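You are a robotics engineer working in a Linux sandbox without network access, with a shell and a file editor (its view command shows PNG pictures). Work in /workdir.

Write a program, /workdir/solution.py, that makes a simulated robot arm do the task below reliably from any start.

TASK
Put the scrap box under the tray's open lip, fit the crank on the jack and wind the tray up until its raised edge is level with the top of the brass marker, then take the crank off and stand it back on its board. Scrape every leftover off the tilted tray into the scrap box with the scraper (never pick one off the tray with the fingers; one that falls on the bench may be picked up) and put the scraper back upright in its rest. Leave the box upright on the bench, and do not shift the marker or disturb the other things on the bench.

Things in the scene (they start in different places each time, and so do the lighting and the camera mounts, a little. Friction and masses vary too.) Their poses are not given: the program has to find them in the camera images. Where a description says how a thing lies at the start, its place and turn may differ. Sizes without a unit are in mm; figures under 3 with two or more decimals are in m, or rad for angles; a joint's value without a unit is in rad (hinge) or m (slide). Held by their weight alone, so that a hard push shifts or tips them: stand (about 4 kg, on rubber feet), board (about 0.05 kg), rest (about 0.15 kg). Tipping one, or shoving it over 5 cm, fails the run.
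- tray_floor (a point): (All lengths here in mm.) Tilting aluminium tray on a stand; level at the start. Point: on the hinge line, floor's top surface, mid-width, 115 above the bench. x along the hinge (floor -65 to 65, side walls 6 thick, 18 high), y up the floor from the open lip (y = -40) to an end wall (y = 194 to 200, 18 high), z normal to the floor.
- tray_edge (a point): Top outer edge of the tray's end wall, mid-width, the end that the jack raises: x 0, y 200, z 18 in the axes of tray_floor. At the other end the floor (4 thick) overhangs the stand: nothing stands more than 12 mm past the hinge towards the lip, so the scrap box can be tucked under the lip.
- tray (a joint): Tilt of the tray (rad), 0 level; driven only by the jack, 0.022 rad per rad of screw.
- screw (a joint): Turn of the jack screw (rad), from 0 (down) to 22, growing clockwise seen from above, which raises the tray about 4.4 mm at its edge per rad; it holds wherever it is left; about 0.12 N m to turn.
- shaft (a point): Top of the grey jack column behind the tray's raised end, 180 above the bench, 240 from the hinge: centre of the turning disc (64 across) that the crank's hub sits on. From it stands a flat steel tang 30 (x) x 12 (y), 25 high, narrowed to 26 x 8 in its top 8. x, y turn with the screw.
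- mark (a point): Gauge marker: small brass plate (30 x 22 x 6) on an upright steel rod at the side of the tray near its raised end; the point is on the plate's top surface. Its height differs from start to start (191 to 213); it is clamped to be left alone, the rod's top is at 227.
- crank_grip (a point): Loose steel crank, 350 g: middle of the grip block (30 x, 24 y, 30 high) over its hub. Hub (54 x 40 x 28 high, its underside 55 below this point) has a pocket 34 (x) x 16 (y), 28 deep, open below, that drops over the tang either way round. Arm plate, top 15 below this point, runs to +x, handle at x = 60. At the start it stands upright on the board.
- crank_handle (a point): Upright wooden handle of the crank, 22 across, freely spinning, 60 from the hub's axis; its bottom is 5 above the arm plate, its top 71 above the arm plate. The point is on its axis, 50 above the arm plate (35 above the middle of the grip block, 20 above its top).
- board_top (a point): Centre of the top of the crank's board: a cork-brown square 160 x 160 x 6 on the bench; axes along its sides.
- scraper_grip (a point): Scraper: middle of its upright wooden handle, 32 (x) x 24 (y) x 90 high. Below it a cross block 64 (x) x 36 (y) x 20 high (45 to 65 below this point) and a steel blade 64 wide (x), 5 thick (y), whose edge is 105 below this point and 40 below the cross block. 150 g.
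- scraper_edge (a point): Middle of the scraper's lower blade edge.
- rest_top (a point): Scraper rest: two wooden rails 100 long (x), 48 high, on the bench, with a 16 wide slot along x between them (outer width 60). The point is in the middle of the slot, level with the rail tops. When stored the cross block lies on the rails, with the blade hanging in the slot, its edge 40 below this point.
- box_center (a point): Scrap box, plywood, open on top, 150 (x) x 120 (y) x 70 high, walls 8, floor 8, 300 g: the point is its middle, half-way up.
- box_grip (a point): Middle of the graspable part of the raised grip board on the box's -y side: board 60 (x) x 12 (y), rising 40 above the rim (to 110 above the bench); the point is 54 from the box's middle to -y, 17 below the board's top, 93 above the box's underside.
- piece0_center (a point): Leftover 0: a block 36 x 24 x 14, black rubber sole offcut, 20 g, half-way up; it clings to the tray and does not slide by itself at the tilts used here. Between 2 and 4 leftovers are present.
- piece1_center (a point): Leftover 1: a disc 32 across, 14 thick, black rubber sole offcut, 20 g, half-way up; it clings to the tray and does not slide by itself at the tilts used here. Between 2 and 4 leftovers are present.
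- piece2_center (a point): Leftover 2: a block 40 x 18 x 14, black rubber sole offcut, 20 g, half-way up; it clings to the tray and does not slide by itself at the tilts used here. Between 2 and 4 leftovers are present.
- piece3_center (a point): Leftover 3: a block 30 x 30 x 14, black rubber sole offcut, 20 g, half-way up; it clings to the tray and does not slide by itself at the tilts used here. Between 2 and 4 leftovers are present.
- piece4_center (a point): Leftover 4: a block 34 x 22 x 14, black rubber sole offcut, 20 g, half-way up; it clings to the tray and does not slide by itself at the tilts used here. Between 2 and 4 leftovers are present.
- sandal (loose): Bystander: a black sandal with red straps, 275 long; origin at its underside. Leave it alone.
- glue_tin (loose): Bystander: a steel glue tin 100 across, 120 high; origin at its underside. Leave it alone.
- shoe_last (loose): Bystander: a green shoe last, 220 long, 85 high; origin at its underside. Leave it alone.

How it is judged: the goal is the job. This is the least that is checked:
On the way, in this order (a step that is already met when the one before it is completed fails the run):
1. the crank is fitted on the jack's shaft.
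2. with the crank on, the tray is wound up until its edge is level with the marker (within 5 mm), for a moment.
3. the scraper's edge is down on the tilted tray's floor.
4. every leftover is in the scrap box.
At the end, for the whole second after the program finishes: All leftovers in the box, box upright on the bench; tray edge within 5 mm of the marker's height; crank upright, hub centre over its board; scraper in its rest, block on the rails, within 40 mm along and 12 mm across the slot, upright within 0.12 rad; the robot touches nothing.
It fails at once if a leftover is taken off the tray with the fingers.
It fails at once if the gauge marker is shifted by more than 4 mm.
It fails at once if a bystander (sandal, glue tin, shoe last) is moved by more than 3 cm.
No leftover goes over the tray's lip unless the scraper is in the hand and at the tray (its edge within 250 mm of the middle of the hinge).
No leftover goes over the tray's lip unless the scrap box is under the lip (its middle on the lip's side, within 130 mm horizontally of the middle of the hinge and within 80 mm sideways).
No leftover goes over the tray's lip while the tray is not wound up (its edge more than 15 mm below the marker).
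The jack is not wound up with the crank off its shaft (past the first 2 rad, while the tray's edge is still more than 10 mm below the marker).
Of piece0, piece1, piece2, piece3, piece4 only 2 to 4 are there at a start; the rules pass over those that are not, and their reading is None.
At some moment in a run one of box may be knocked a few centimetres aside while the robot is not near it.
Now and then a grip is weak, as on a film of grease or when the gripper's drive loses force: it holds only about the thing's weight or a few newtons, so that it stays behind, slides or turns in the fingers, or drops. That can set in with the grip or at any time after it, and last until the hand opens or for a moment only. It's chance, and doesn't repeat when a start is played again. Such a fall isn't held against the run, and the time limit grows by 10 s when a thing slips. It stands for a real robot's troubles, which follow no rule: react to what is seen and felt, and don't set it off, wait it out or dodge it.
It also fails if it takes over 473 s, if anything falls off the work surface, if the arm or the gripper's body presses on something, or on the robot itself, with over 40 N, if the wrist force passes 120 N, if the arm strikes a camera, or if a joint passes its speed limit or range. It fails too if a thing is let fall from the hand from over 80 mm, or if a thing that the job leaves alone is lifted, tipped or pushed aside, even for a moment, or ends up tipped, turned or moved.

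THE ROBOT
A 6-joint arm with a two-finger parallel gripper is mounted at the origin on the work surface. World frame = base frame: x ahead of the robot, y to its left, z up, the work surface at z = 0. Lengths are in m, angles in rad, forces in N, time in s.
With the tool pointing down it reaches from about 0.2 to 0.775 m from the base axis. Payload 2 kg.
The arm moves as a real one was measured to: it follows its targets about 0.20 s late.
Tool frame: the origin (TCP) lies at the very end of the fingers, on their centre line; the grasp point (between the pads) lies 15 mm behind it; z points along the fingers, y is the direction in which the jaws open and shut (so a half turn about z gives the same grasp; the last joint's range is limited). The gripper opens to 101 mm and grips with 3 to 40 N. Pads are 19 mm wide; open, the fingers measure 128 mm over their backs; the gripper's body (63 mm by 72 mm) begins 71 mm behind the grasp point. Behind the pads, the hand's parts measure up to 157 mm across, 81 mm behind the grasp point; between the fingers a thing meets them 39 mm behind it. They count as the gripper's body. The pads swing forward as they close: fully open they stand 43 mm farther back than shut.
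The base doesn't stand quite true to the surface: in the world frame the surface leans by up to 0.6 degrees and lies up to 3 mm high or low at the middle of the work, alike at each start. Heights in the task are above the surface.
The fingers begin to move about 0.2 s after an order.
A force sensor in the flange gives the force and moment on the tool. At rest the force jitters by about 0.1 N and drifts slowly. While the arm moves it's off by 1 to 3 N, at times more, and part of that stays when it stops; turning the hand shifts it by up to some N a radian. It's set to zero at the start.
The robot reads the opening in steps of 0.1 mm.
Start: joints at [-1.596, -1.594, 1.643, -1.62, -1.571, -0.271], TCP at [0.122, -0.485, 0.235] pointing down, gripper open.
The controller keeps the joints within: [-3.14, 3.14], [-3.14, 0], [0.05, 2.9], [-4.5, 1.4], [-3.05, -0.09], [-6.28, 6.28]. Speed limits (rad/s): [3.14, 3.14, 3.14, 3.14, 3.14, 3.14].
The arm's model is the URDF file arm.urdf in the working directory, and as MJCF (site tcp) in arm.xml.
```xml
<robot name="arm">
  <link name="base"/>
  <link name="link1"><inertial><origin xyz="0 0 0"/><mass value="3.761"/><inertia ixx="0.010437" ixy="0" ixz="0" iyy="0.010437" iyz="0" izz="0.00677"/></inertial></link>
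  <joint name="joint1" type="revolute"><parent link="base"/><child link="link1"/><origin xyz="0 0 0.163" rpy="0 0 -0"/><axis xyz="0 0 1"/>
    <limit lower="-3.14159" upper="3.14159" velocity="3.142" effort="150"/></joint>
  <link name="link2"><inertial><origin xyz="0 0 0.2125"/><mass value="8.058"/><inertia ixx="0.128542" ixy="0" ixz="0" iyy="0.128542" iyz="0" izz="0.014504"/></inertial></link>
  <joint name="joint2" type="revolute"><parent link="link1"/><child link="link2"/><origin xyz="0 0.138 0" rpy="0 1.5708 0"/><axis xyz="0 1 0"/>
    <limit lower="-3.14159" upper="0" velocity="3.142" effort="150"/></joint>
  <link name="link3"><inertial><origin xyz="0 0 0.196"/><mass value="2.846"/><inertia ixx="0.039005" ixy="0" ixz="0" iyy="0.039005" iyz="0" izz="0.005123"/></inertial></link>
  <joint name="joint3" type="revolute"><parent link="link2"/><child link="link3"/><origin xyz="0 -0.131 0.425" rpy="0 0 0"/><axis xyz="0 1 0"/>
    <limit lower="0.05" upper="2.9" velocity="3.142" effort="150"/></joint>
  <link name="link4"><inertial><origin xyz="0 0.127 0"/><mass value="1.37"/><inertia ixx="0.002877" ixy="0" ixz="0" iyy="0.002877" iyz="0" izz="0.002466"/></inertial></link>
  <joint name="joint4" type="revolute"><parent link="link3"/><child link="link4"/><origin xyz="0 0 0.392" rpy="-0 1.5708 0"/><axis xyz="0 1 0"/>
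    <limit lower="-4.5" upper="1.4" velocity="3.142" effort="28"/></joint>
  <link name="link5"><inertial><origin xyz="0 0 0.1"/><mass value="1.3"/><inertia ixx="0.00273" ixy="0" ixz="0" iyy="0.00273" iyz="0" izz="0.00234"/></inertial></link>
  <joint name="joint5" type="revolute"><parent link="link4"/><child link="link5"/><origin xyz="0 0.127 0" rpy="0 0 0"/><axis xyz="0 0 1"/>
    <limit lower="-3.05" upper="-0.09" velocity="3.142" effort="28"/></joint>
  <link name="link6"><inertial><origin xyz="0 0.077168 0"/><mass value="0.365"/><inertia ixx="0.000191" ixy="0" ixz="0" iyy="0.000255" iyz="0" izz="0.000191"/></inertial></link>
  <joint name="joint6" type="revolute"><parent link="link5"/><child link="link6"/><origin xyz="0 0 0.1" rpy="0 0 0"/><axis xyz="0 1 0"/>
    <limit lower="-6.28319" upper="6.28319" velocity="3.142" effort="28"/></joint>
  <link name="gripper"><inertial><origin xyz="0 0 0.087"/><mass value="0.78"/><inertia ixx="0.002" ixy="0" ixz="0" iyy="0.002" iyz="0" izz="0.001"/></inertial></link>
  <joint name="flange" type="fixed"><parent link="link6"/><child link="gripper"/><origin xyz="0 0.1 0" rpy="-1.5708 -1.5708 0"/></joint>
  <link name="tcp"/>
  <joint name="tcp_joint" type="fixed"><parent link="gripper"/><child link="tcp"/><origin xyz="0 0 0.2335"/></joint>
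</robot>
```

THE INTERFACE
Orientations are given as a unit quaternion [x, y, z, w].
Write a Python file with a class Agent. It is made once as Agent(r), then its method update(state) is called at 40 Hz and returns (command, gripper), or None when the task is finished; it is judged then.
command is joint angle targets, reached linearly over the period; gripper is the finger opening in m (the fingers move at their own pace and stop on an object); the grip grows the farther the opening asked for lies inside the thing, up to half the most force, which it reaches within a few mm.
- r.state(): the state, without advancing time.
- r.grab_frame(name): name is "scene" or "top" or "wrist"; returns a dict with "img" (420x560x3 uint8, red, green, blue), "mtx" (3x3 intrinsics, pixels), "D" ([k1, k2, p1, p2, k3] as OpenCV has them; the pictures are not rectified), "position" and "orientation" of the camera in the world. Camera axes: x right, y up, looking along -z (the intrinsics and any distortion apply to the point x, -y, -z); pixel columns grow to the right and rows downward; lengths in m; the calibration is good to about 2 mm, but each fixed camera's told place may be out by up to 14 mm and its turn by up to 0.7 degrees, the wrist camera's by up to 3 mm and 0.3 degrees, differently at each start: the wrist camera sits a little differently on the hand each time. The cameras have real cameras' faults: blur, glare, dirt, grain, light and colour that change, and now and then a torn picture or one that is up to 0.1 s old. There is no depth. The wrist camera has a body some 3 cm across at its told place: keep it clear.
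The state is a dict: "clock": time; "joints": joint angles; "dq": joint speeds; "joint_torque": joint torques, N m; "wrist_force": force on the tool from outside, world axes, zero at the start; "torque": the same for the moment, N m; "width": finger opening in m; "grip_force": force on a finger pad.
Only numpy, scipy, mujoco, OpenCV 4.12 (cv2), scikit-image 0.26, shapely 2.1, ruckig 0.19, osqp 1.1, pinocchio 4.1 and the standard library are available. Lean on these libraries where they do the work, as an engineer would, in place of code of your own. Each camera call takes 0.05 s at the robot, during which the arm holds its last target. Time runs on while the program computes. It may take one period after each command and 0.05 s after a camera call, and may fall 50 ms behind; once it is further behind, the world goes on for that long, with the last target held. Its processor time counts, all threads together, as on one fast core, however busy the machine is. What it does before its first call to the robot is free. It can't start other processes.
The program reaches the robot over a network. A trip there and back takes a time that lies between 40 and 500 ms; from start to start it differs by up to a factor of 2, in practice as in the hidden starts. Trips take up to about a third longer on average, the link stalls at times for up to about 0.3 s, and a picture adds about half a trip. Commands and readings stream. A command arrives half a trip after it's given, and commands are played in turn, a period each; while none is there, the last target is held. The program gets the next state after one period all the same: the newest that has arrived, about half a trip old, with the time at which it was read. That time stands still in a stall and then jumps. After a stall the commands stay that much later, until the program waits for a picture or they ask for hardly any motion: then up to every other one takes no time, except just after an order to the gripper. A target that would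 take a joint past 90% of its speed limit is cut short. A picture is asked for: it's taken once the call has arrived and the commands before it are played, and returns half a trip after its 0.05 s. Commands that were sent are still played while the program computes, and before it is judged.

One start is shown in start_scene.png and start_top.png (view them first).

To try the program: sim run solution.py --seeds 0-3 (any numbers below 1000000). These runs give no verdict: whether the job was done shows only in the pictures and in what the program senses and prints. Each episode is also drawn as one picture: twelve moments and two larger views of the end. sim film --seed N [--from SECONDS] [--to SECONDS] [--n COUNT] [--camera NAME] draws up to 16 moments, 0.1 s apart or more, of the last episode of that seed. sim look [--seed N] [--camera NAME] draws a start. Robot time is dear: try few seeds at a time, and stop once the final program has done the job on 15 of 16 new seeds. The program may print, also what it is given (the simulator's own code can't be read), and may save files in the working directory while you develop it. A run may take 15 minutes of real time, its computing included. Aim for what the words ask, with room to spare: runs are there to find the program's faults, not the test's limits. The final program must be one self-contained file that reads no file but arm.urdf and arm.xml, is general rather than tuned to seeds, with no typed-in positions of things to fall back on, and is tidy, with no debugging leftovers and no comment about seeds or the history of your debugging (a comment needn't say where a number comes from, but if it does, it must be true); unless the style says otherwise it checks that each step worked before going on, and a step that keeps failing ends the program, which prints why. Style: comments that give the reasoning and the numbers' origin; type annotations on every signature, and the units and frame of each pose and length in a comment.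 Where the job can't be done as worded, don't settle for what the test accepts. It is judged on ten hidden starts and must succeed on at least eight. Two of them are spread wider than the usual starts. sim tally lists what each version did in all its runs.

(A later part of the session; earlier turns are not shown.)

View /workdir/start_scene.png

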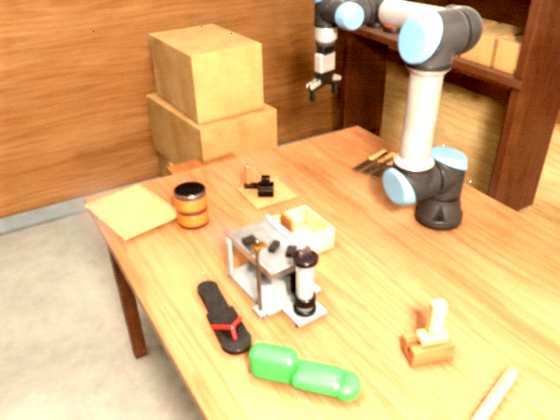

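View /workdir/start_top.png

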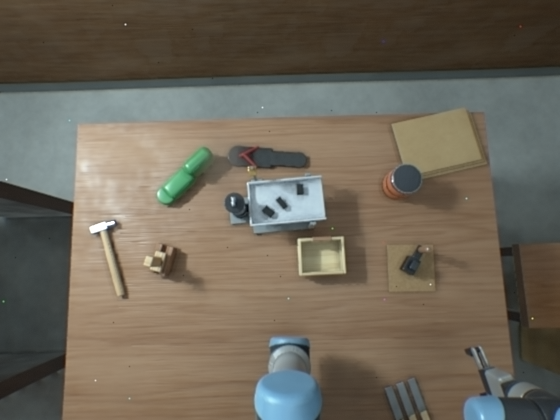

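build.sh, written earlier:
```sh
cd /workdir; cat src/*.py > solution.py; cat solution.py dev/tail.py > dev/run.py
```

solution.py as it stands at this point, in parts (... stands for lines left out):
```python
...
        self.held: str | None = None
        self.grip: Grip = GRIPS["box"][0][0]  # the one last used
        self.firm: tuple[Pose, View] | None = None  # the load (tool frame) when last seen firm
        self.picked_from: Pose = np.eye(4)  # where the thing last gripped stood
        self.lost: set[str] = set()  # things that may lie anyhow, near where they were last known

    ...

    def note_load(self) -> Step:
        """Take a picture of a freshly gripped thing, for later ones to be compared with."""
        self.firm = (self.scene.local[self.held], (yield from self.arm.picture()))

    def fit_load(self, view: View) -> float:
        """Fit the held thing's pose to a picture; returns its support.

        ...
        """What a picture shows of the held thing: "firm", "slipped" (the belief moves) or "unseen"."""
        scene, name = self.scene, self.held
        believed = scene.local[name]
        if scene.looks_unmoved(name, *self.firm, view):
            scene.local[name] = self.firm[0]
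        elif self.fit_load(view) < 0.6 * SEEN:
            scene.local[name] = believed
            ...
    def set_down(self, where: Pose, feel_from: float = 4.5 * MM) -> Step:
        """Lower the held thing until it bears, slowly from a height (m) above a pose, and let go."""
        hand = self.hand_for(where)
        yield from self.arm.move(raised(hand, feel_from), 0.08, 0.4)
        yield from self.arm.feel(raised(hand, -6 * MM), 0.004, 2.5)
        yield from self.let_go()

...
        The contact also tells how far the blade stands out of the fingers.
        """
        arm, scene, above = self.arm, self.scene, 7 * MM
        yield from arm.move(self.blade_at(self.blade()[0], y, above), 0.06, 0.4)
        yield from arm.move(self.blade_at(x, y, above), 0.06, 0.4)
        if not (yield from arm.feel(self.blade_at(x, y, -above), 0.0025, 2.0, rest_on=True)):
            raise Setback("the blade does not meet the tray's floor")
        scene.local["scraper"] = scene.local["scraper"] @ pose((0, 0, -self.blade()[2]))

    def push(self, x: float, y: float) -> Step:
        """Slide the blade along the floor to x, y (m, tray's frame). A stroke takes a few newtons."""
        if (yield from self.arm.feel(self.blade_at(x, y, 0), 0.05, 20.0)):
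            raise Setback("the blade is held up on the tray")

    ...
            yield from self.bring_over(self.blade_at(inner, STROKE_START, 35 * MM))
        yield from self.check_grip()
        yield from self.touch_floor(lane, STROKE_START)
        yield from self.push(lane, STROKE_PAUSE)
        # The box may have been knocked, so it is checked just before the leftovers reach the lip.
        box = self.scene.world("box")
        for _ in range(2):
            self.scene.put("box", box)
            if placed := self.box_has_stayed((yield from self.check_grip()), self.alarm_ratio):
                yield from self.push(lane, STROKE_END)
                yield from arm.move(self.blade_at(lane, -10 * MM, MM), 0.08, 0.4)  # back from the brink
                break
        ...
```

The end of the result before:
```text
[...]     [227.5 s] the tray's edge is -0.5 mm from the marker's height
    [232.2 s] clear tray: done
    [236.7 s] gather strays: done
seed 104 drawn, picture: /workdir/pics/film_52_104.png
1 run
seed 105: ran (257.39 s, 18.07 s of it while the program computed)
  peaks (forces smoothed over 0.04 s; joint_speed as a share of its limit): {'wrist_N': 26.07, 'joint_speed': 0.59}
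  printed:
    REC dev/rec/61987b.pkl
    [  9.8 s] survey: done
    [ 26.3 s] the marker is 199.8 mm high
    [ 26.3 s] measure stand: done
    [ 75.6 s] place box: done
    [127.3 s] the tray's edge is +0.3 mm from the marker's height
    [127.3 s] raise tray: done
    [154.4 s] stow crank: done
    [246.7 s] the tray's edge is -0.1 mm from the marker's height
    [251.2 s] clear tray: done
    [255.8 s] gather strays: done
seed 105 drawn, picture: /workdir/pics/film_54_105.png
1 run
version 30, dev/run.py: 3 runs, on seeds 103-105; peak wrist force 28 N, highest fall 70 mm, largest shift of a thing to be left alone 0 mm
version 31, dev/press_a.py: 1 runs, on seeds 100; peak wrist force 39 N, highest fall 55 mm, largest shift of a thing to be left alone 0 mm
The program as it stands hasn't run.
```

```bash
cd /workdir && python dev/rec.py c5a312 plot 189 206; sed -n '/stow crank: done/,/228.7/p' dev/log_press.txt
```

View /workdir/dev/p.png

```text
    [162.6 s] stow crank: done
    [168.5 s] #search [0.52, 0.52, 0.52] box [578.0, -107.9, 2.8, 0.0, 0.0, -8.5]
    [175.1 s] #search [0.51, 0.51] scraper [483.7, 411.5, 7.6, -0.0, -0.0, -175.7]
    [175.1 s] #search [0.45, 0.44] rest [478.7, 410.9, -0.4, -0.0, -0.0, -176.4]
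    [182.2 s] #see_load [] scraper firm 
    [190.6 s] #see_load [0.39, 0.39] scraper firm 
    [199.9 s] setback: the blade does not meet the tray's floor
    [202.9 s] #see_load [0.35, 0.36] scraper firm 
    [211.4 s] #see_load [] scraper firm 
    [228.7 s] the tray's edge is +0.0 mm from the marker's height
```

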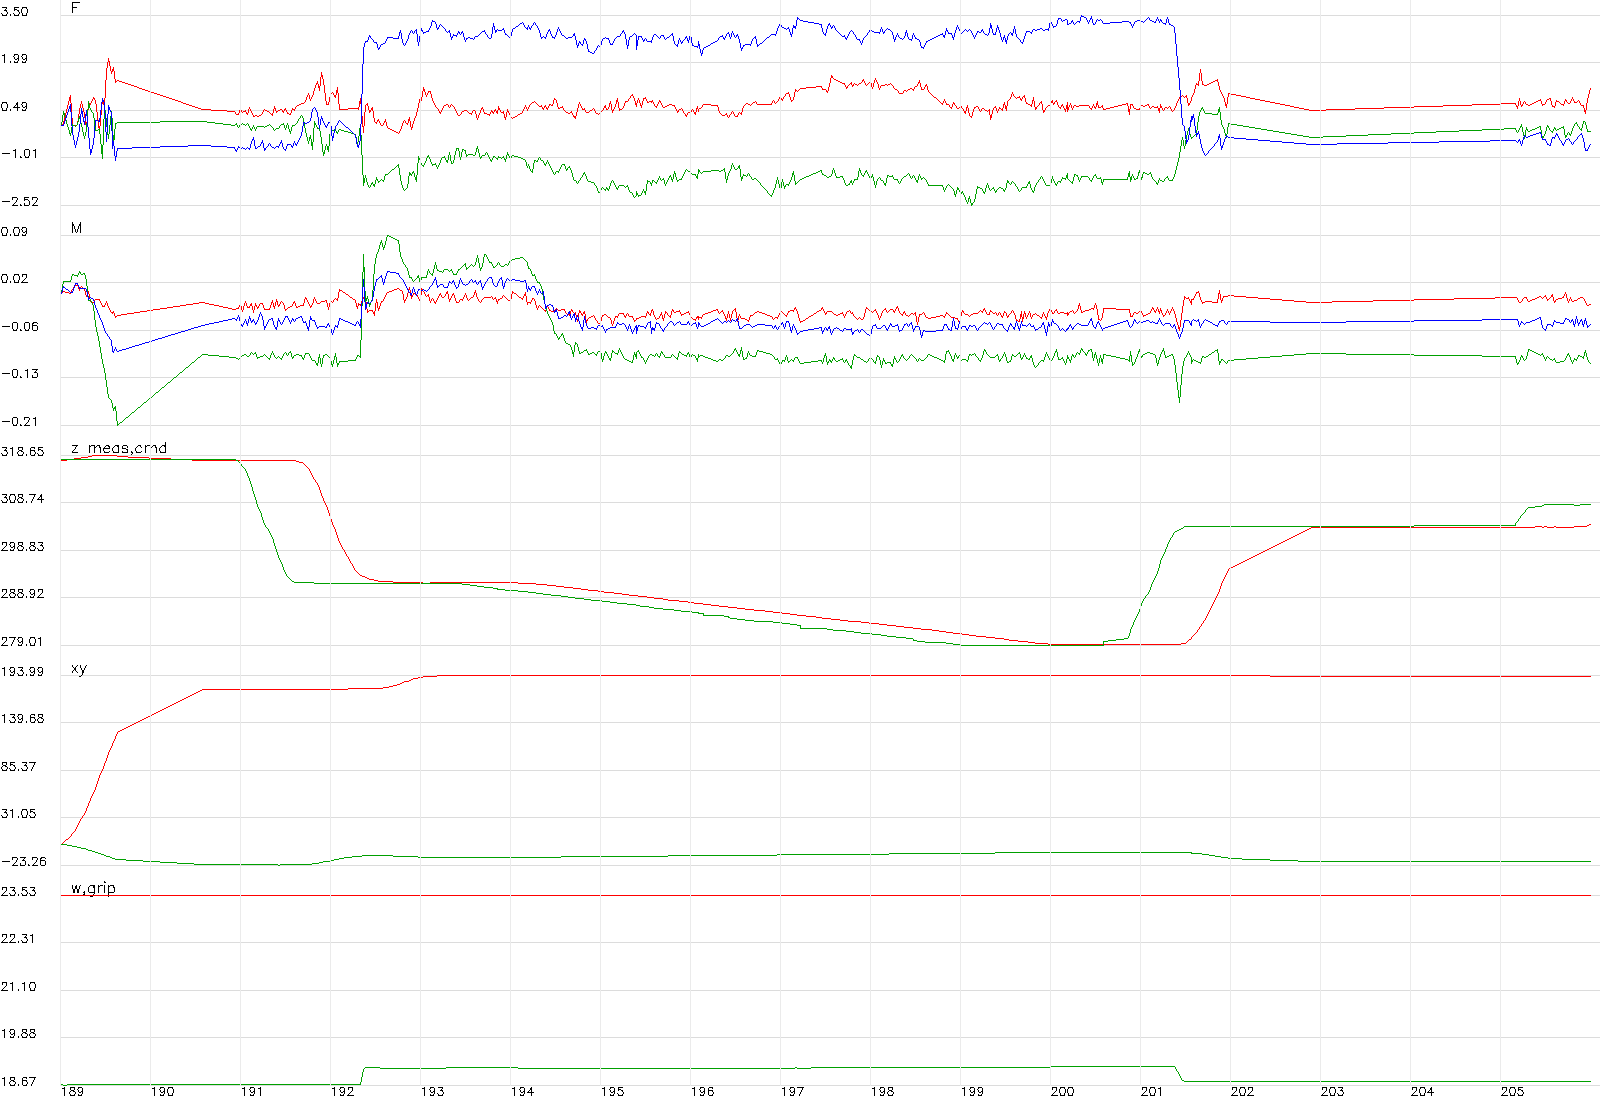

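```bash
cd /workdir && python - <<'E'
p='src/e_hand.py'; s=open(p).read()
s=s.replace('''        self.picked_from: Pose = np.eye(4)  # where''','''        self.in_doubt = False  # the load has looked different since it was gripped, so it may hang lower
        self.picked_from: Pose = np.eye(4)  # world: where''')
s=s.replace('''        self.firm = (self.scene.local[self.held], (yield from self.arm.picture()))
''','''        self.firm = (self.scene.local[self.held], (yield from self.arm.picture()))
        self.in_doubt = False
''').replace('''        if scene.looks_unmoved(name, *self.firm, view):
            scene''','''        unmoved = scene.looks_unmoved(name, *self.firm, view)
        self.in_doubt |= not unmoved
        if unmoved:
            scene''').replace('''        yield from self.arm.move(raised(hand, feel_from), 0.08, 0.4)
''','''        yield from self.arm.move(raised(hand, max(feel_from, 14 * MM * self.in_doubt)), 0.08, 0.4)
''')
open(p,'w').write(s)
p='src/f_job.py'; s=open(p).read()
s=s.replace('''        yield from arm.move(self.blade_at(self.blade()[0], y, above), 0.06, 0.4)
''','''        lowered = self.blade_at(self.blade()[0], y, above)
        if not self.in_doubt:
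            yield from arm.move(lowered, 0.06, 0.4)
        elif (yield from arm.feel(lowered, 0.004, 2.5)):
            raise Setback("the scraper has slid down in the fingers")
''').replace('''    def push(self, x: float, y: float) -> Step:
        """Slide the blade along the floor to x, y (m, tray's frame). A stroke takes a few newtons."""
        if (yield from self.arm.feel(self.blade_at(x, y, 0), 0.05, 20.0)):''','''    def push(self, x: float, y: float, speed: float) -> Step:
        """Slide the blade to x, y (m, tray's frame) at a speed (m/s). That takes a few newtons."""
        if (yield from self.arm.feel(self.blade_at(x, y, 0), speed, 20.0)):''').replace("self.push(lane, STROKE_PAUSE)","self.push(lane, STROKE_PAUSE, 0.05)").replace("self.push(lane, STROKE_END)","self.push(lane, STROKE_END, 0.03)  # slowly, so that they tip gently in")
open(p,'w').write(s)
E
sh dev/build.sh; awk 'length>110' solution.py; sed -n '/^# -* the job/,$p' solution.py | head -c 29500
```

```bash
cd /workdir && sed -n '/^# -* the job/,$p' solution.py | tail -c +29501; sed -n '/^# -* finding and handling/,/^def shift_between/p' solution.py;  sed -n '/^# -* vision/,/^def project/p' solution.py
```

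```text
# ---------------------------------------------------------------------------- the job

HINGE = pose((0, 0, 115 * MM))  # the level tray in the stand's frame
SHAFT = pose((0, 240 * MM, 180 * MM))  # in the stand's frame
TRAY_EDGE = np.array([0, 200, 18]) * MM  # in the tray's frame
TILT_PER_TURN = 0.022  # rad of tray per rad of screw
CRANK_RADIUS = 60 * MM
HANDLE_GRIP = grip_at((60, 0, 92), 22)  # the fingertips pass 9 mm above the grip block
IN_SLOT = pose((0, 0, 8 * MM))  # the stored scraper in the rest's frame
# The box under the lip, in the stand's frame: 6 mm clear of the stand, which reaches y = -12 mm.
BOX_PLACE = pose((0, -78 * MM, 0))
# The middle of the blade's edge (m, tray's frame).
SIDE_LANE = 29 * MM  # x: its end passes 4 mm from a side wall, and the two side lanes overlap
INNER_LANE = 14 * MM  # x: for coming down, so that it misses the side walls even after a small slip
STROKE_START = 182 * MM  # y: its back 9.5 mm from the end wall; leftovers were seen up to 163 mm
STROKE_PAUSE = 42 * MM  # y: the box is in view, and two leftovers in a row are still short of the lip
STROKE_END = -36 * MM  # y: still on the floor, with no room left in front of it
HOVER = 20 * MM  # z: over the 14 mm leftovers, yet so low that a slipping scraper stays in the fingers
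MOST_STROKES = 8
LAST_STROKE_AT = 415.0  # s: of the 473, the stroke and putting the scraper away take about 45


class Job(Handler):
    """The task's steps. Each can be begun again from wherever a setback has left things."""

    def __init__(self, arm: Arm) -> None:
        super().__init__(arm)
        self.overview_views: list[View] = []
        self.last_views: list[View] = []  # of tray and box, if nothing has been touched since
        self.crank_home: Pose | None = None  # world: where it stood on its board
        self.lanes = [SIDE_LANE, -SIDE_LANE]  # m, tray's x: strokes still to be made
        self.aimed_at: list[Array] = []  # m, tray's frame: dark patches that a stroke was aimed at
        self.reached_for: list[Array] = []  # m, world: a spot that defies two grips is a stain
        self.strokes = 0
        self.alarm_ratio = 1.3  # see box_has_stayed

    def run(self) -> Step:
        for step in (self.survey, self.measure_stand, self.place_box, self.raise_tray,
                     self.stow_crank, self.clear_tray, self.gather_strays):
            yield from self.persist(step)
            self.say(f"{step.__name__.replace('_', ' ')}: done")
        yield from self.arm.settle()

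    # ------------------------------------------------------------------------ setbacks

    def persist(self, step: Callable[[], Step]) -> Step:
        """Carry out a step, putting things in order and starting over after each setback."""
        for attempt in range(6):
            try:
                if attempt:
                    yield from self.recover()
                return (yield from step())
            except Setback as setback:
                self.say(f"setback: {setback}")
        raise Failure(f"'{step.__name__.replace('_', ' ')}' went wrong six times")

    def recover(self) -> Step:
        """Deal with whatever is in the hand. A weak grip may stay weak, so it is never trusted again."""
        arm, scene, name = self.arm, self.scene, self.held
        arm.held_width = None
        if name is None:
            if arm.opening < HANDLE_GRIP.width:
                yield from self.let_go()
            return
        yield from arm.wait(0.5)
        yield from arm.fingers_at_rest()
        if arm.state["width"] < arm.opening + 3 * MM:
            self.say(f"the {name} has left the fingers")
            yield from self.let_go()
            if shift_between(self.picked_from, scene.world(name))[0] < 0.06:  # likely never came along
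                scene.put(name, self.picked_from)
            else:
                self.lost.add(name)
            return
        arm.held_width = arm.state["width"]
        if name == "scraper":  # lift it a little off the tray, to see whether it comes along
            seen_at, scene.local[name] = scene.local[name], inv(self.grip.hand)
            short = HOVER - self.blade()[2] if self.is_over_tray(HOVER) else 0.0
            scene.local[name] = seen_at
            yield from arm.move(arm.hand @ pose((0, 0, -short)), 0.05, 0.4)
        if name in ("box", "leftover") or self.see_load((yield from arm.picture())) == "unseen":
            return (yield from self.lay_down())
        where = scene.world(name, arm.hand)
        distance, angle = shift_between(self.picked_from, where)
        if distance < 10 * MM and angle < 0.12:  # it has stayed behind
            yield from self.let_go()
        elif name == "scraper" and self.is_over_tray(10 * MM):
            yield from self.regrip_on_tray()
        else:
            yield from self.put_away()

    def lay_down(self) -> Step:
        """Lower a load that hangs in some unknown way onto the bench."""
        arm, name = self.arm, self.held
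        if self.scene.world(name, arm.hand)[2, 3] > 0.06:
            yield from self.go_aside()
        where = self.scene.world(name, arm.hand)[:3, 3]
        yield from arm.feel(raised(arm.hand, self.bench_height(where) - where[2]), 0.012, 4.0)
        yield from self.let_go()
        if name != "box":
            self.lost.add(name)

    # ------------------------------------------------------------------------ measuring

    def survey(self) -> Step:
        self.overview_views = yield from self.overview()
        self.find_all(self.overview_views)

    def find_all(self, views: Sequence[View]) -> None:
        """Find everything roughly: the plainest things first, so that they rule out their places."""
        scene = self.scene = Scene()
        if (last := scene.green_thing(views)) is not None:
            scene.put("last", last)
        for layout in ({"stand": pose(), "tray": HINGE, "base": pose()}, {"box": pose()}, {"tin": pose()},
                       {"crank": pose((0, 0, 6 * MM))}, {"rest": pose(), "scraper": IN_SLOT}):
            name, *parts = layout
            places = scene.candidates(views, [layout], pose(), WORK_AREA, 10)
            for part in parts:
                scene.put(part, layout[part], name)
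            free = {name: ON_BENCH} | ({"scraper": ALONG_SLOT} if name == "rest" else {})
            starts = [layout | {name: place[name]} for place in places]
            if not starts or scene.choose(views, starts, free) < 0.8 * SEEN:  # less, from this far off
                raise Setback(f"the {name} was not found")
        scene.put("scraper", scene.world("scraper"))
        scene.put("tang", SHAFT, "stand")

    def stand_view(self, side: int, pitch: float, y: float = 0.19, distance: float = 0.29) -> Step:
        """A picture over the tray at y (m, stand's frame), from side quarter turns past its +x side."""
        stand = self.scene.world("stand")
        point = apply(stand, (0.03, y, 0.19))
        return (yield from self.look(point, distance, yaw_of(stand) + side * np.pi / 2, pitch))

    def jack_views(self) -> Step:
        """Two slanted pictures from different sides, which show the heights at the tray's raised end."""
        return [(yield from self.stand_view(2, 0.3, 0.18, 0.33)),
                (yield from self.stand_view(3, 0.3, 0.18, 0.33))]

    def measure_tang(self, views: Sequence[View]) -> float:
        """Find how the bare tang is turned; returns its support."""
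        turns = [{"tang": SHAFT @ pose(rotvec=(0, 0, a))} for a in np.arange(-15, 15) * np.pi / 30]
        return self.scene.choose(views, turns, {"tang": (0, 0, 0, 0, 0, 0.1)}, 3)

    def measure_stand(self) -> Step:
        """Measure stand, tang and marker from four sides, which also shows how the camera sits."""
        scene, views = self.scene, []
        for side, pitch in ((1, 0.3), (2, 0.3), (3, 0.3), (4, 0.0)):  # leaning out would be out of reach
            views.append((yield from self.stand_view(side, pitch)))
        stand = scene.fit(views + self.overview_views, {"stand": STAND_FREE, "mount": MOUNT_FREE},
                          also=["tray", "tang"])
        tang = self.measure_tang(views)
        # The plate (mm, stand's frame) is just outside a side wall, at a height between 191 and 213.
        scene.put("marker", pose(), "stand")
        starts = [{"marker": pose(np.array([x, 175, z]) * MM)} for x in (87, -87) for z in range(186, 220, 3)]
        marker = scene.choose(views, starts, {"marker": (0.004, 0.004, 0.004, 0, 0, 0)}, 5)
        x, y, z = scene.local["marker"][:3, 3]
        scene.put("marker_rod", pose((x + np.sign(x) * 5 * MM, y, 0)), "stand")
        if min(stand, tang, marker) < SEEN:
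            raise Setback("the stand, its tang or the marker does not show clearly")
        self.say(f"the marker is {z / MM:.1f} mm high")

    # ------------------------------------------------------------------------ carrying

    def asides(self, hand: Pose) -> list[list[Pose]]:
        """For a load at a tool pose over the stand: pairs of poses beside it, low and at that height.

        Loads cross the bench low and rise only there, so that a dropped one has not far to fall
        and is unlikely to hit the tray.
        """
        stand, load = self.scene.world("stand"), self.scene.world(self.held, hand)[:3, 3]
        robots_side, along = np.sign(inv(stand)[0, 3]), apply(inv(stand), load)[1]
        pairs = []
        for x, y in product((0.17, 0.22), (0, -0.07, 0.07, -0.14)):  # m, stand's frame
            low = pose(apply(stand, (robots_side * x, along + y, 0.03)) - load) @ hand
            pairs.append([low, raised(low, max(0.0, hand[2, 3] - low[2, 3]))])
        still, width = self.scene.standing(), self.arm.held_width or self.arm.opening
        return [pair for pair in pairs
                if all(self.gap(p, width, still) > 18 * MM and self.arm.reaches(p) for p in pair)][:3]

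    def bring_over(self, hand: Pose) -> Step:
        """Carry the load from the bench to a tool pose over the stand."""
        yield from self.travel([*([*pair, hand] for pair in self.asides(hand)), [hand]])

    def go_aside(self) -> Step:
        """Carry the load from over the stand to low beside it."""
        if pairs := self.asides(self.arm.hand):
            yield from self.travel([[low] for low, _ in pairs])

    def homes(self) -> tuple[list[Pose], float]:
        """The poses in which the held tool may be put away, and the height (m) to arrive above them."""
        if self.held == "crank":
            homes, above = [self.crank_home @ pose(rotvec=(0, 0, k * np.pi / 4)) for k in range(8)], 24 * MM
        else:
            stored = self.scene.world("rest") @ IN_SLOT
            homes, above = [stored, stored @ HALF_TURN], 62 * MM
        still = self.scene.standing()
        homes = [home for home in homes if self.arm.reaches(self.hand_for(home))
                 and self.gap(raised(self.hand_for(home), above), self.grip.opening, still) > 8 * MM]
        if not homes:
            raise Failure(f"there is no room to put the {self.held} away")
        return sorted(homes, key=lambda home: self.spin_to(self.hand_for(home))), above

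    def put_away(self) -> Step:
        """Stand the held crank on its board, or the held scraper in its rest."""
        arm, scene, name = self.arm, self.scene, self.held
        if clearance({name: scene.world(name, arm.hand)}, scene.standing()) < 3 * MM:
            yield from arm.move(raised(arm.hand, 45 * MM), 0.06, 0.3)  # off the tang, out of the slot
        if scene.world(name, arm.hand)[2, 3] > 0.11:
            yield from self.go_aside()
        homes, above = self.homes()
        yield from self.travel([[raised(self.hand_for(home), above)] for home in homes[:3]])
        home = min(homes, key=lambda h: self.spin_to(self.hand_for(h)))
        # The slot clears the blade by 5.5 mm either way, hence steps of 6 mm across it.
        for across in (0, 6 * MM, -6 * MM):
            place = home @ pose((0, across, 0))
            if self.see_load((yield from arm.picture())) == "slipped":
                yield from arm.move(raised(self.hand_for(place), above), 0.1, 0.4)
            if name == "scraper":
                yield from arm.move(raised(self.hand_for(place), 46 * MM), 0.08, 0.4)
                if (yield from arm.feel(raised(self.hand_for(place), 33 * MM), 0.008, 3.0)):
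                    self.say("the blade met a rail")
                    yield from arm.move(raised(self.hand_for(place), 52 * MM), 0.08, 0.4)
                    continue
            return (yield from self.set_down(place))
        yield from self.lay_down()
        raise Setback("the blade did not find the slot")

    def fetch(self, name: str) -> Step:
        """Grip a located tool the way it is worked with, standing it up first if it lies over."""
        for _ in range(3):
            yield from self.take(name)
            if any(self.grip is grip for grip in GRIPS[name][0]):
                return
            yield from self.put_away()
            yield from self.locate(name)
        raise Failure(f"the {name} would not stand up")

    # ------------------------------------------------------------------------ box

    def place_box(self) -> Step:
        """Slide the box in under the lip from the side, unless it is there."""
        scene, lift = self.scene, 15 * MM  # clears the crank's board, and passes under the tilted lip
        place = scene.world("stand") @ BOX_PLACE
        for _ in range(4):
            yield from self.locate("box")
            off = inv(place) @ scene.world("box")
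            # Farther in is as good, since the stand stops it; a turn counts by how far it moves the ends.
            if max(abs(off[0, 3]), -off[1, 3], abs(yaw_of(off)) * 75 * MM) < 5 * MM:
                return
            yield from self.take("box")
            yield from self.lift(lift)
            inside = self.hand_for(raised(place, lift))
            entries = [(0, -8), (-70, -12), (0, -45), (-120, -12), (-50, -45), (-170, -12)]  # mm from there
            yield from self.travel([[self.hand_for(place @ pose((x * MM, y * MM, lift))), inside]
                                    for x, y in entries])
            yield from self.set_down(place, lift)  # it may have slid down in the fingers on the way
        raise Failure("the box would not stay under the lip")

    # ------------------------------------------------------------------------ crank

    def crank_is_fitted(self) -> bool:
        off = inv(self.scene.world("stand") @ SHAFT) @ self.scene.world("crank")
        return bool(np.linalg.norm(off[:3, 3]) < 7 * MM and lean_of(off) < 0.1)

    def fit_crank(self) -> Step:
        """Lower the located crank's pocket over the tang, feeling a little way around if need be."""
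        arm, scene = self.arm, self.scene
        yield from self.fetch("crank")
        tang = min((scene.world("tang") @ turn for turn in (pose(), HALF_TURN)),
                   key=lambda seat: self.spin_to(self.hand_for(seat)))
        yield from self.lift(16 * MM)
        yield from self.bring_over(raised(self.hand_for(tang), 45 * MM))
        # The pocket clears the tang's tip by 4 mm and its shoulder by 2 mm, hence steps of 2.5 mm.
        for x, y in ((0, 0), (2.5, 0), (-2.5, 0), (0, 2.5), (0, -2.5)):
            yield from self.check_grip()
            seat = tang @ pose((x * MM, y * MM, 0))
            yield from arm.move(raised(self.hand_for(seat), 29 * MM), 0.08, 0.4)
            if not (yield from arm.feel(raised(self.hand_for(seat), 11 * MM), 0.008, 4.5)):
                return (yield from self.set_down(seat))
            self.say("the hub met the tang")
            yield from arm.move(raised(self.hand_for(seat), 36 * MM), 0.05, 0.4)
        raise Setback("the pocket did not find the tang")

    def see_crank_on_shaft(self, views: Sequence[View]) -> bool:
        """Look for the crank at any turn, seated or riding on the tang; otherwise it is lost."""
        scene, believed = self.scene, self.scene.world("crank")
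        shaft = scene.world("stand") @ SHAFT
        starts = [{"crank": shaft @ pose((0, 0, z), (0, 0, a))}
                  for a in np.arange(90) * np.pi / 45 for z in (0, 20 * MM)]
        if scene.choose(views, starts, {"crank": (0.003, 0.003, 0.003, 0, 0, 0.1)}, 6) < SEEN:
            scene.put("crank", believed)
            self.lost.add("crank")
            return False
        return self.crank_is_fitted()

    def shortfall(self) -> float:
        """How far (m) the tray's edge is below the marker's top."""
        return self.scene.local["marker"][2, 3] - apply(self.scene.local["tray"], TRAY_EDGE)[2]

    def measure_tilt(self, views: Sequence[View]) -> None:
        tilts = [{"tray": HINGE @ pose(rotvec=(a, 0, 0))} for a in np.arange(0, 0.5, 0.008)]
        if self.scene.choose(views, tilts, {"tray": (0, 0, 0, 0.02, 0, 0)}, 5) < SEEN:
            raise Setback("the tray's tilt does not show clearly")
        self.say(f"the tray's edge is {-self.shortfall() / MM:+.1f} mm from the marker's height")

    def wind(self) -> Step:
        """Lead the handle round the shaft by the turn that the tray's edge still needs."""
        arm, scene = self.arm, self.scene
        rise = scene.local["marker"][2, 3] - HINGE[2, 3]
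        tilt = np.arcsin(rise / np.linalg.norm(TRAY_EDGE)) - np.arctan2(TRAY_EDGE[2], TRAY_EDGE[1])
        turn = (tilt - turn_of(scene.local["tray"])[0]) / TILT_PER_TURN  # rad, clockwise
        turn += np.sign(turn) * 0.14  # the pocket's play: a 30 x 12 mm tang turns that far in 16 mm
        shaft, start = scene.world("stand") @ SHAFT, scene.world("crank") @ HANDLE_GRIP.hand
        yield from self.close_at(start, HANDLE_GRIP, "crank's handle")
        # The hand keeps its heading, since the handle spins; so the force sensor keeps its offset.
        rest, (x, y, z) = arm.state["wrist_force"], apply(inv(shaft), start[:3, 3])
        scene.local["tray"] = HINGE @ pose(rotvec=(tilt, 0, 0))  # until it is measured
        for share in progress(1.2 / abs(turn), 1.5 / abs(turn)):
            # Over the first radian, centre the hub in its play and ease off the disc: the pads swing
            # forward as they shut, which presses the crank down.
            eased, angle = min(1.0, share * abs(turn)), np.arctan2(y, x) - share * turn
            radius = np.hypot(x, y) + eased * (CRANK_RADIUS - np.hypot(x, y))
            hand = start.copy()
            hand[:3, 3] = apply(shaft, (radius * np.cos(angle), radius * np.sin(angle), z + eased * 0.6 * MM))
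            scene.put("crank", shaft @ pose(rotvec=(0, 0, angle)))
            yield from arm.tick(hand)
            if np.linalg.norm((arm.state["wrist_force"] - rest)[:2]) > 14:  # winding takes about 4 N
                raise Setback("the crank jams")
        yield from arm.wait(0.4)
        yield from self.let_go()

    def raise_tray(self) -> Step:
        """Fit the crank and wind until the pictures show the edge level with the marker."""
        scene = self.scene
        for _ in range(6):
            if "crank" in self.lost or not self.crank_is_fitted():
                yield from self.locate("crank")
                if self.crank_home is None:
                    self.crank_home = scene.world("crank")
                if not self.crank_is_fitted():
                    yield from self.fit_crank()
            if turn_of(scene.local["tray"])[0] < 0.02:  # not yet wound: only the crank needs a look
                crank = scene.world("crank")
                views = [(yield from self.look(apply(crank, (0.02, 0, 0.05)), 0.28, yaw_of(crank)))]
            else:
                views = yield from self.jack_views()
                self.measure_tilt(views)
            if not self.see_crank_on_shaft(views):
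                self.say("the crank is not seated on the shaft")
                continue
            heading = yaw_of(inv(scene.world("stand")) @ scene.world("crank"))
            scene.local["tang"] = SHAFT @ pose(rotvec=(0, 0, heading))  # to within the pocket's play
            if abs(self.shortfall()) < 2 * MM:  # leaves 3 of the 5 mm for errors of measurement
                return
            yield from self.wind()
        raise Failure("the tray's edge would not come level with the marker")

    def stow_crank(self) -> Step:
        """Lift the crank off and stand it where it stood on its board."""
        arm = self.arm
        for _ in range(4):
            yield from self.locate("crank")
            off = inv(self.crank_home) @ self.scene.world("crank")
            if np.linalg.norm(off[:3, 3]) < 20 * MM and lean_of(off) < 0.1:
                return
            fitted = self.crank_is_fitted()
            yield from self.take("crank")
            if fitted:
                if (yield from arm.feel(raised(arm.hand, 16 * MM), 0.02, 15.0)):
                    raise Setback("the crank sticks on the tang")
                yield from self.check_grip()
                yield from arm.move(raised(arm.hand, 28 * MM), 0.08, 0.4)
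            yield from self.put_away()
        raise Failure("the crank would not stand on its board")

    def keep_level(self) -> Step:
        """Wind again if the scraper, pressing on the tray, has driven the jack back."""
        views = yield from self.jack_views()
        self.measure_tilt(views)
        if abs(self.shortfall()) > 3 * MM:
            if self.measure_tang(views) < SEEN:
                raise Setback("the tang does not show clearly")
            yield from self.persist(self.raise_tray)
            yield from self.persist(self.stow_crank)

    # ------------------------------------------------------------------------ scraper

    def locate_scraper(self) -> Step:
        """Measure the scraper and, if it is in or near it, the rest; returns whether it is stored."""
        scene, rest = self.scene, self.scene.world("rest")
        views = yield from self.locate("scraper")
        if np.linalg.norm(scene.world("scraper")[:2, 3] - rest[:2, 3]) < 0.12:
            beneath = scene.world("scraper") @ inv(IN_SLOT)
            hints = [rest] + [beneath @ pose((x * MM, 0, 0)) for x in range(-12, 13, 6)]
            self.search(views, "rest", square_about(rest[:3, 3], 0.03), hints)
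        off = inv(scene.world("rest") @ IN_SLOT) @ scene.world("scraper")
        return bool(np.all(np.abs(off[:3, 3]) < np.array([25, 8, 6]) * MM) and lean_of(off) < 0.08)

    def blade(self) -> Array:
        """Where the held scraper's edge is (m, tray's frame)."""
        return apply(inv(self.scene.world("tray")), self.scene.world("scraper", self.arm.hand)[:3, 3])

    def is_over_tray(self, height: float) -> bool:
        """Whether the blade is about square to the tray's floor, and less than height (m) over it."""
        off = inv(self.scene.world("tray")) @ self.scene.world("scraper", self.arm.hand)
        x, y, z = off[:3, 3]
        return bool(abs(x) < 40 * MM and -42 * MM < y < 194 * MM and z < height and lean_of(off) < 0.3)

    def blade_at(self, x: float, y: float, z: float) -> Pose:
        """Tool pose that holds the blade square to the tray, its edge at x, y, z (m, tray's frame).

        The camera goes on the tray's -x side: it sits off centre, and sees more of the box from there.
        """
        place = self.scene.world("tray") @ pose((x, y, z))
        hands = [self.hand_for(place @ turn) for turn in (pose(), HALF_TURN)]
        return min(hands, key=lambda hand: hand[:3, 0] @ place[:3, 0])

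    def regrip_on_tray(self) -> Step:
        """Grip afresh a scraper that has stayed on the floor; lifting on would let it topple."""
        arm, scene, (x, y, _) = self.arm, self.scene, self.blade()
        # Away from the side walls and the lip, then down until it surely bears, whatever was seen.
        shift = (np.clip(x, -INNER_LANE, INNER_LANE) - x, max(y, 25 * MM) - y, 0)
        yield from arm.move(pose(scene.world("tray")[:3, :3] @ shift) @ arm.hand, 0.03, 0.3)
        x, y, _ = self.blade()
        # The new grip is 6 mm higher, so that the palm clears the handle even on top of a leftover.
        scene.put("scraper", inv(self.grip.hand) @ pose((0, 0, -6 * MM)), "hand")
        yield from arm.feel(arm.hand @ pose((0, 0, self.blade()[2] + 10 * MM)), 0.005, 2.5, rest_on=True)
        yield from arm.open(self.grip.width + 5 * MM)
        yield from arm.move(self.blade_at(x, y, 0), 0.08, 0.4)
        # Its edge has slid downhill meanwhile; the pads can square it up only once it is lifted.
        yield from arm.close_on(self.grip.width, 10 * MM)
        yield from arm.move(self.blade_at(x, y, HOVER), 0.05, 0.4)
        if not (yield from arm.close_on(self.grip.width, self.grip.slack)):
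            raise Setback("the scraper could not be gripped afresh")
        yield from self.note_load()

    def touch_floor(self, x: float, y: float) -> Step:
        """Set the blade lightly on the floor at x, y (m, tray's frame), coming from the inner lane.

        It goes slowly, since about 27 N (0.12 N m over 4.4 mm per rad) would drive the jack back.
        The contact also tells how far the blade stands out of the fingers.
        """
        arm, scene, above = self.arm, self.scene, 7 * MM
        lowered = self.blade_at(self.blade()[0], y, above)
        if not self.in_doubt:
            yield from arm.move(lowered, 0.06, 0.4)
        elif (yield from arm.feel(lowered, 0.004, 2.5)):
            raise Setback("the scraper has slid down in the fingers")
        yield from arm.move(self.blade_at(x, y, above), 0.06, 0.4)
        if not (yield from arm.feel(self.blade_at(x, y, -above), 0.0025, 2.0, rest_on=True)):
            raise Setback("the blade does not meet the tray's floor")
        scene.local["scraper"] = scene.local["scraper"] @ pose((0, 0, -self.blade()[2]))

    def push(self, x: float, y: float, speed: float) -> Step:
        """Slide the blade to x, y (m, tray's frame) at a speed (m/s). That takes a few newtons."""
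        if (yield from self.arm.feel(self.blade_at(x, y, 0), speed, 20.0)):
            raise Setback("the blade is held up on the tray")

    def stroke(self, lane: float) -> Step:
        """Scrape down one lane (m, tray's x); returns a picture from its end, or None if cut short."""
        arm, inner = self.arm, np.clip(lane, -INNER_LANE, INNER_LANE)
        if self.is_over_tray(2 * HOVER):
            yield from arm.move(self.blade_at(inner, STROKE_START, HOVER), 0.25, 0.6)
        else:
            yield from self.bring_over(self.blade_at(inner, STROKE_START, 35 * MM))
        yield from self.check_grip()
        yield from self.touch_floor(lane, STROKE_START)
        yield from self.push(lane, STROKE_PAUSE, 0.05)
        # The box may have been knocked, so it is checked just before the leftovers reach the lip.
        box = self.scene.world("box")
        for _ in range(2):
            self.scene.put("box", box)
            if placed := self.box_has_stayed((yield from self.check_grip()), self.alarm_ratio):
                yield from self.push(lane, STROKE_END, 0.03)  # slowly, so that they tip gently in
                yield from arm.move(self.blade_at(lane, -10 * MM, MM), 0.08, 0.4)  # back from the brink
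                break
        yield from arm.move(self.blade_at(lane, self.blade()[1], HOVER), 0.08, 0.4)
        view = yield from self.check_grip()
        return view if placed else None

    def aim_next_stroke(self, views: Sequence[View]) -> None:
        """Add a stroke through the highest leftover that the pictures show on the tray, if any."""
        floor = (-54 * MM, 55 * MM, -36 * MM, 182 * MM)  # without the walls' dark feet
        spots = self.scene.dark_patches(views, self.scene.world("tray"), floor)
        # What the blade has been through without moving it is a shadow.
        spots = [s for s in spots if all(np.linalg.norm(s - old) > 6 * MM for old in self.aimed_at)]
        if spots:
            self.say(f"{len(spots)} leftover(s) still on the tray")
            self.aimed_at.append(max(spots, key=lambda spot: spot[1]))
            self.lanes.append(float(np.clip(self.aimed_at[-1][0], -SIDE_LANE, SIDE_LANE)))

    def stroke_is_due(self) -> bool:
        return bool(self.lanes) and self.strokes < MOST_STROKES and self.arm.state["clock"] < LAST_STROKE_AT

    def scrape(self) -> Step:
        """Sweep the whole floor in two lanes, since glare can hide a leftover, then wherever one shows."""
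        while self.stroke_is_due():
            if (view := (yield from self.stroke(self.lanes[0]))) is None:
                self.say("the box seems to have been knocked out of place")
                self.alarm_ratio *= 1.4  # if it was not, the same sight must not stop the work again
                return
            self.strokes += 1
            del self.lanes[0]
            if not self.lanes:  # a second picture shows what the scraper hid in the first
                yield from self.arm.move(self.blade_at(0, 0.12, HOVER), 0.25, 0.6)
                self.aim_next_stroke([view, (yield from self.check_grip())])

    def tray_views(self) -> Step:
        """Two pictures that show the tray, the box and the bench around it."""
        return [(yield from self.stand_view(2, 0.0, 0.1, 0.33)),
                (yield from self.stand_view(2, 0.0, -0.06, 0.33))]

    def clear_tray(self) -> Step:
        """Scrape until the tray shows empty, with the scraper back in its rest."""
        for _ in range(6):
            if self.stroke_is_due() and not self.held:
                if "scraper" i
```

```text
n self.gripped - self.lost:
                    yield from self.keep_level()
                yield from self.place_box()
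                yield from self.locate_scraper()
                yield from self.fetch("scraper")
                yield from self.lift(22 * MM)
                yield from self.arm.move(raised(self.arm.hand, 36 * MM), 0.1, 0.4)
            if self.held:
                yield from self.scrape()
                yield from self.put_away()
            if self.stroke_is_due():
                continue
            if not (yield from self.locate_scraper()):
                yield from self.take("scraper")
                yield from self.put_away()
                continue
            if self.lanes:
                break
            yield from self.keep_level()
            self.last_views = yield from self.tray_views()
            self.aim_next_stroke(self.last_views)
            if not self.lanes:
                return
        raise Failure("the tray would not come clean, or the scraper would not stay in its rest")

    def find_stray(self, views: Sequence[View]) -> Step:
        """The pose of a leftover on the bench around the box, borne out from close by; or None."""
        scene, stand, views = self.scene, self.scene.world("stand"), list(views)
        for x in (-0.11, 0.11):  # m, stand's frame: from beside the box, whose walls hide their feet
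            views.append((yield from self.look(apply(stand, (x, -0.1, 0)), 0.45, yaw_of(stand) + np.pi)))
        for bit in scene.black_bits(views, stand, (-0.2, 0.2, -0.26, 0.06)):
            if sum(np.linalg.norm(bit[:2, 3] - old) < 8 * MM for old in self.reached_for) >= 2:
                continue
            around = square_about(apply(inv(stand), bit[:3, 3]), 20 * MM)
            x, y = bit[:2, 3] - scene.world("box")[:2, 3]
            for turn in (0, 1.5, -1.5):  # rad from the side away from the box; something may be in the way
                close = yield from self.look(bit[:3, 3], 0.33, np.arctan2(y, x) + turn)
                if scene.black_bits([close], stand, around):
                    self.reached_for.append(bit[:2, 3])
                    return (scene.black_bits([close, *views], stand, around) or [bit])[0]
        return None

    def gather_strays(self) -> Step:
        """Check that the box stands by the lip, and put any leftover that has missed it into it."""
        scene = self.scene
        for _ in range(5):
            scene.local.pop("leftover", None)
            self.lost.discard("leftover")
            views, self.last_views = self.last_views or (yield from self.tray_views()), []
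            box = scene.world("box")
            if self.search(views, "box", square_about(box[:3, 3], KNOCK), [box]) < 0.8 * SEEN:
                raise Setback("the box does not show upright by the lip")
            if (stray := (yield from self.find_stray(views))) is None:
                return
            self.say("a leftover lies on the bench")
            scene.put("leftover", stray)
            yield from self.take("leftover")
            # Let go of with its underside 50 mm above the box's floor, clear of the lip and the grip board.
            drops = [self.hand_for(scene.world("box") @ pose((0, -10 * MM, 58 * MM), (0, 0, k * np.pi / 2)))
                     for k in range(4)]
            yield from self.travel([[drop] for drop in sorted(drops, key=self.spin_to)])
            yield from self.arm.settle()
            yield from self.let_go()
        raise Failure("a leftover on the bench would not be picked up")
class Agent:
    def __init__(self, r: Any) -> None:
        cv2.setNumThreads(1)  # all threads' time counts, so more of them gain nothing
        self.arm = Arm(r)
        self.job = Job(self.arm)
        self.steps = self.job.run()

    def update(self, state: dict[str, Any]) -> tuple[Array, float] | None:
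        """Joint targets (rad) and the finger opening (m); None when the job is over."""
        self.arm.state = state
        try:
            if state["clock"] > TIME_LIMIT:
                raise Failure("time is up")
            next(self.steps)
        except StopIteration:
            return None
        except Failure as failure:
            self.job.say(f"stopped: {failure}")
            return None
        return self.arm.joints, self.arm.opening
# ---------------------------------------------------------------------------- finding and handling

WORK_AREA = (0.25, 0.78, -0.55, 0.55)  # x0, x1, y0, y1 (m, world): the reach ahead of the robot
FLIP = pose(rotvec=(np.pi, 0, 0))
HALF_TURN = pose(rotvec=(0, 0, np.pi))
SEEN = 0.27  # least support for a thing to count as found; where it really is, it has 0.35 to 0.6
KNOCK = 0.09  # m, how far around the box is looked for; knocks moved it by up to 0.08
MISFIT = 13 * MM  # how far off the box can seem when a fit catches the wrong side of its walls
STAND_OFF = 55 * MM  # along the tool, before and after a grip: clears the deepest one (45 mm)
# The ways a dropped tool may come to lie. The centres of mass (m) are estimated from the shapes.
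FALLEN = {
    "crank": resting_poses("crank", (0.012, 0, 0.038)),
    # Also propped on its cross block and blade, or leaning on something such as the box's rim.
    "scraper": resting_poses("scraper", (0, 0, 0.058))[:4] + [
        pose((0, 0, z), (a, 0, 0)) for a, z in ((1.2, 0.002), (1.0, 0.008), (0.75, 0.008), (0.5, 0.008))],
}


@dataclass(frozen=True)
class Grip:
    hand: Pose  # the tool in the thing's frame
    width: float  # m, the thing's thickness between the pads
    slack: float = 3 * MM  # m, how far the opening may differ from that
    room: float = 10 * MM  # m on each side: enough for errors, yet slim enough to pass close neighbours

    @property
    def opening(self) -> float:
        """m, on the way in and out."""
        return self.width + 2 * self.room


def grip_at(point: Sequence[float], width: float, quarters: float = 0, tilt: float = 0.0,
            short: float = 0.0) -> Grip:
    """Grip from above with the pads' middle at a point and a width (mm, thing's frame).

    The jaws shut along y, turned by some quarter turns; the tool tilts (rad) about that line
    and stops short (mm) of the point.
    """
    turned = pose(np.array(point) * MM, (0, 0, quarters * np.pi / 2)) @ pose(rotvec=(0, tilt, 0))
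    return Grip(turned @ FLIP @ pose((0, 0, (15 - short) * MM)), width * MM)


def slanted_grips(point: Sequence[float], widths: Sequence[float], most: float = 1.1) -> list[Grip]:
    """Grips at a point, across its widths along y and x (mm), at tilts up to most (rad).

    They stop 8 mm short, since the fingertips would otherwise meet the bench under a lying tool.
    """
    tilts = [tilt for tilt in np.arange(-12, 12) * np.pi / 12 if abs(tilt) < most]
    return [grip_at(point, widths[k % 2], k, tilt, 8) for k, tilt in product(range(4), tilts)]


def leftover_grips(turns: Sequence[float], tilts: Sequence[float], asides: Sequence[float]) -> list[Grip]:
    """Grips for anything 14 to 40 mm across: quarter turns, tilts (rad), shifts along the pads (mm).

    The fingertips come to 3 to 5 mm above the bench.
    """
    grips = []
    for quarters, tilt, aside in product(turns, tilts, asides):
        centred = grip_at((0, 0, 14 if tilt else 17), 30, quarters, tilt, 8 if tilt else 0)
        grips.append(Grip(centred.hand @ pose((aside * MM, 0, 0)), centred.width, 18 * MM, 14 * MM))
    return grips


# Lists of equally good grips, the preferred list first. A tool that lies over is gripped at a slant,
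# so that the hand slants as much the other way once the tool stands.
GRIPS: dict[str, list[list[Grip]]] = {
    # By the grip board, with room for a misfit if possible; by a side wall if the tray is too close.
    "box": [[replace(grip_at((0, -54, 93), 12, quarters), room=18 * MM) for quarters in (0, 2)],
            [grip_at((0, -54, 93), 12, quarters) for quarters in (0, 2)],
            [grip_at((x, -5, 56), 8, quarters) for x in (-71, 71) for quarters in (1, 3)]],
    # Fingertips 5 mm above the arm plate; the camera is on the handle's side and sees it well.
    "crank": [[grip_at((0, 0, 58), 24)], slanted_grips((0, 0, 55), (24, 30))],
    # The handle's top stays 9 mm short of the palm. The pads face the way the blade pushes.
    "scraper": [[grip_at((0, 0, 120), 24, quarters) for quarters in (0, 2)],
                slanted_grips((0, 0, 100), (24, 32))],
    # Only ever from the bench. Off centre next to the box's wall, slanted to reach under the lip.
    "leftover": [leftover_grips(range(4), (0,), (0,)), leftover_grips(range(4), (0,), (-9, 9)),
                 leftover_grips(range(4), (-0.9, -0.5, 0.5, 0.9), (0,)),
                 leftover_grips((0.5, 1.5, 2.5, 3.5), (-0.9, -0.5, 0, 0.5, 0.9), (0,))],
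}
# For a tool that no such grip can get at: grips from any side, to lay it out in the open first.
RELAY_GRIPS = {
    "crank": slanted_grips((0, 0, 56), (24, 30), np.pi) + slanted_grips((0, 0, 15), (40, 54), np.pi),
    "scraper": slanted_grips((0, 0, 82), (24, 32), 2.2) + slanted_grips((0, 0, 125), (24, 32), 2.2)
               + slanted_grips((0, 0, 50), (36, 64), 2.2),
}


def shift_between(a: Pose, b: Pose) -> tuple[float, float]:
# ---------------------------------------------------------------------------- vision

# How far a fit may move a thing: 1 sigma of shift (m) and turn (rad) in its own axes; 0 is fixed.
ON_BENCH = (0.02, 0.02, 0.003, 0, 0, 0.3)
SLIDING = (0.02, 0.02, 0, 0, 0, 0.3)
TRIMMING = (0.002, 0.002, 0, 0, 0, 0.02)
ALONG_SLOT = (0.01, 0.002, 0, 0, 0, 0.03)
STAND_FREE = (0.02, 0.02, 0.003, 0.005, 0.005, 0.3)  # the bench leans by up to 0.01
ANY_WAY = (0.02, 0.02, 0.02, 0.3, 0.3, 0.3)
IN_FINGERS = (0.01, 0.0003, 0.01, 0.003, 0.3, 0.003)  # jaws along y leave x, z and the turn about y
MOUNT_FREE = (0.002, 0.002, 0.002, 0.003, 0.003, 0.003)  # the stated 3 mm and 0.3 degrees
EDGE_HALF = 4.0  # slope per pixel that counts as half an edge; the wood's grain has about 1
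# Points (m, thing's frame) on or in the grey or black parts of things.
GREY_SPOTS = {
    "tray": np.array(list(product((-50, 0, 50), (-25, 30, 90, 180), (0,)))) * MM,
    "crank": np.array([*product((-18, 0, 18), (-10, 10), (30,)), (36, 0, 38), (0, 0, 62)]) * MM,
}
# Likewise in their wooden parts.
WOOD_SPOTS = {"scraper": np.array([(-22, 0, 50), (22, 0, 50), *((0, 0, z) for z in range(55, 145, 12))]) * MM}


@dataclass
class View:
    """One undistorted wrist picture."""
    image: Array  # float32, red, green, blue
    tones: Array  # the colours, mixed and scaled so that the background's slopes are about 1
    matrix: Array  # intrinsics, pixels
    camera: Pose  # as told, with OpenCV's axes
    hand: Pose
    width: float  # finger opening, m


def make_view(frame: dict[str, Any], hand: Pose, width: float) -> View:
    camera = pose(frame["position"], Rotation.from_quat(frame["orientation"]).as_rotvec())
    clean = cv2.medianBlur(np.ascontiguousarray(frame["img"]), 3)  # drops hot pixels and grain
    grid = cv2.initUndistortRectifyMap(frame["mtx"], frame["D"], None, frame["mtx"],
                                       clean.shape[1::-1], cv2.CV_32FC1)
    image = cv2.GaussianBlur(sample(clean.astype(np.float32), np.dstack(grid)), (0, 0), 0.8)
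    # Grain and shadows change brightness, materials change hue too. Whitening the slopes of the
    # picture's plain parts brings out the latter, whatever the light.
    tones = np.log(image + 60)
    top = upper_part(tones)
    slopes = np.vstack([(top[2::4, ::4] - top[:-2:4, ::4]).reshape(-1, 3),
                        (top[::4, 2::4] - top[::4, :-2:4]).reshape(-1, 3)]) / 2
    size = np.linalg.norm(slopes, axis=1)
    spread, axes = np.linalg.eigh(np.cov(slopes[size < np.percentile(size, 85)].T))
    tones = tones @ (axes / np.sqrt(spread + 0.04 * spread.max())).astype(np.float32)
    return View(image, tones, frame["mtx"], camera @ pose(rotvec=(np.pi, 0, 0)), hand, width)


def upper_part(image: Array) -> Array:
    """The part of a wrist picture that the hand leaves free."""
    return image[:len(image) * 2 // 3]


def sample(image: Array, pixels: Array) -> Array:
    """Image values at an (n, m, 2) array of column, row positions."""
    return cv2.remap(image, pixels.astype(np.float32), None, cv2.INTER_LINEAR,
                     borderMode=cv2.BORDER_REPLICATE)


def project(matrix: Array, points: Array) -> Array:
```

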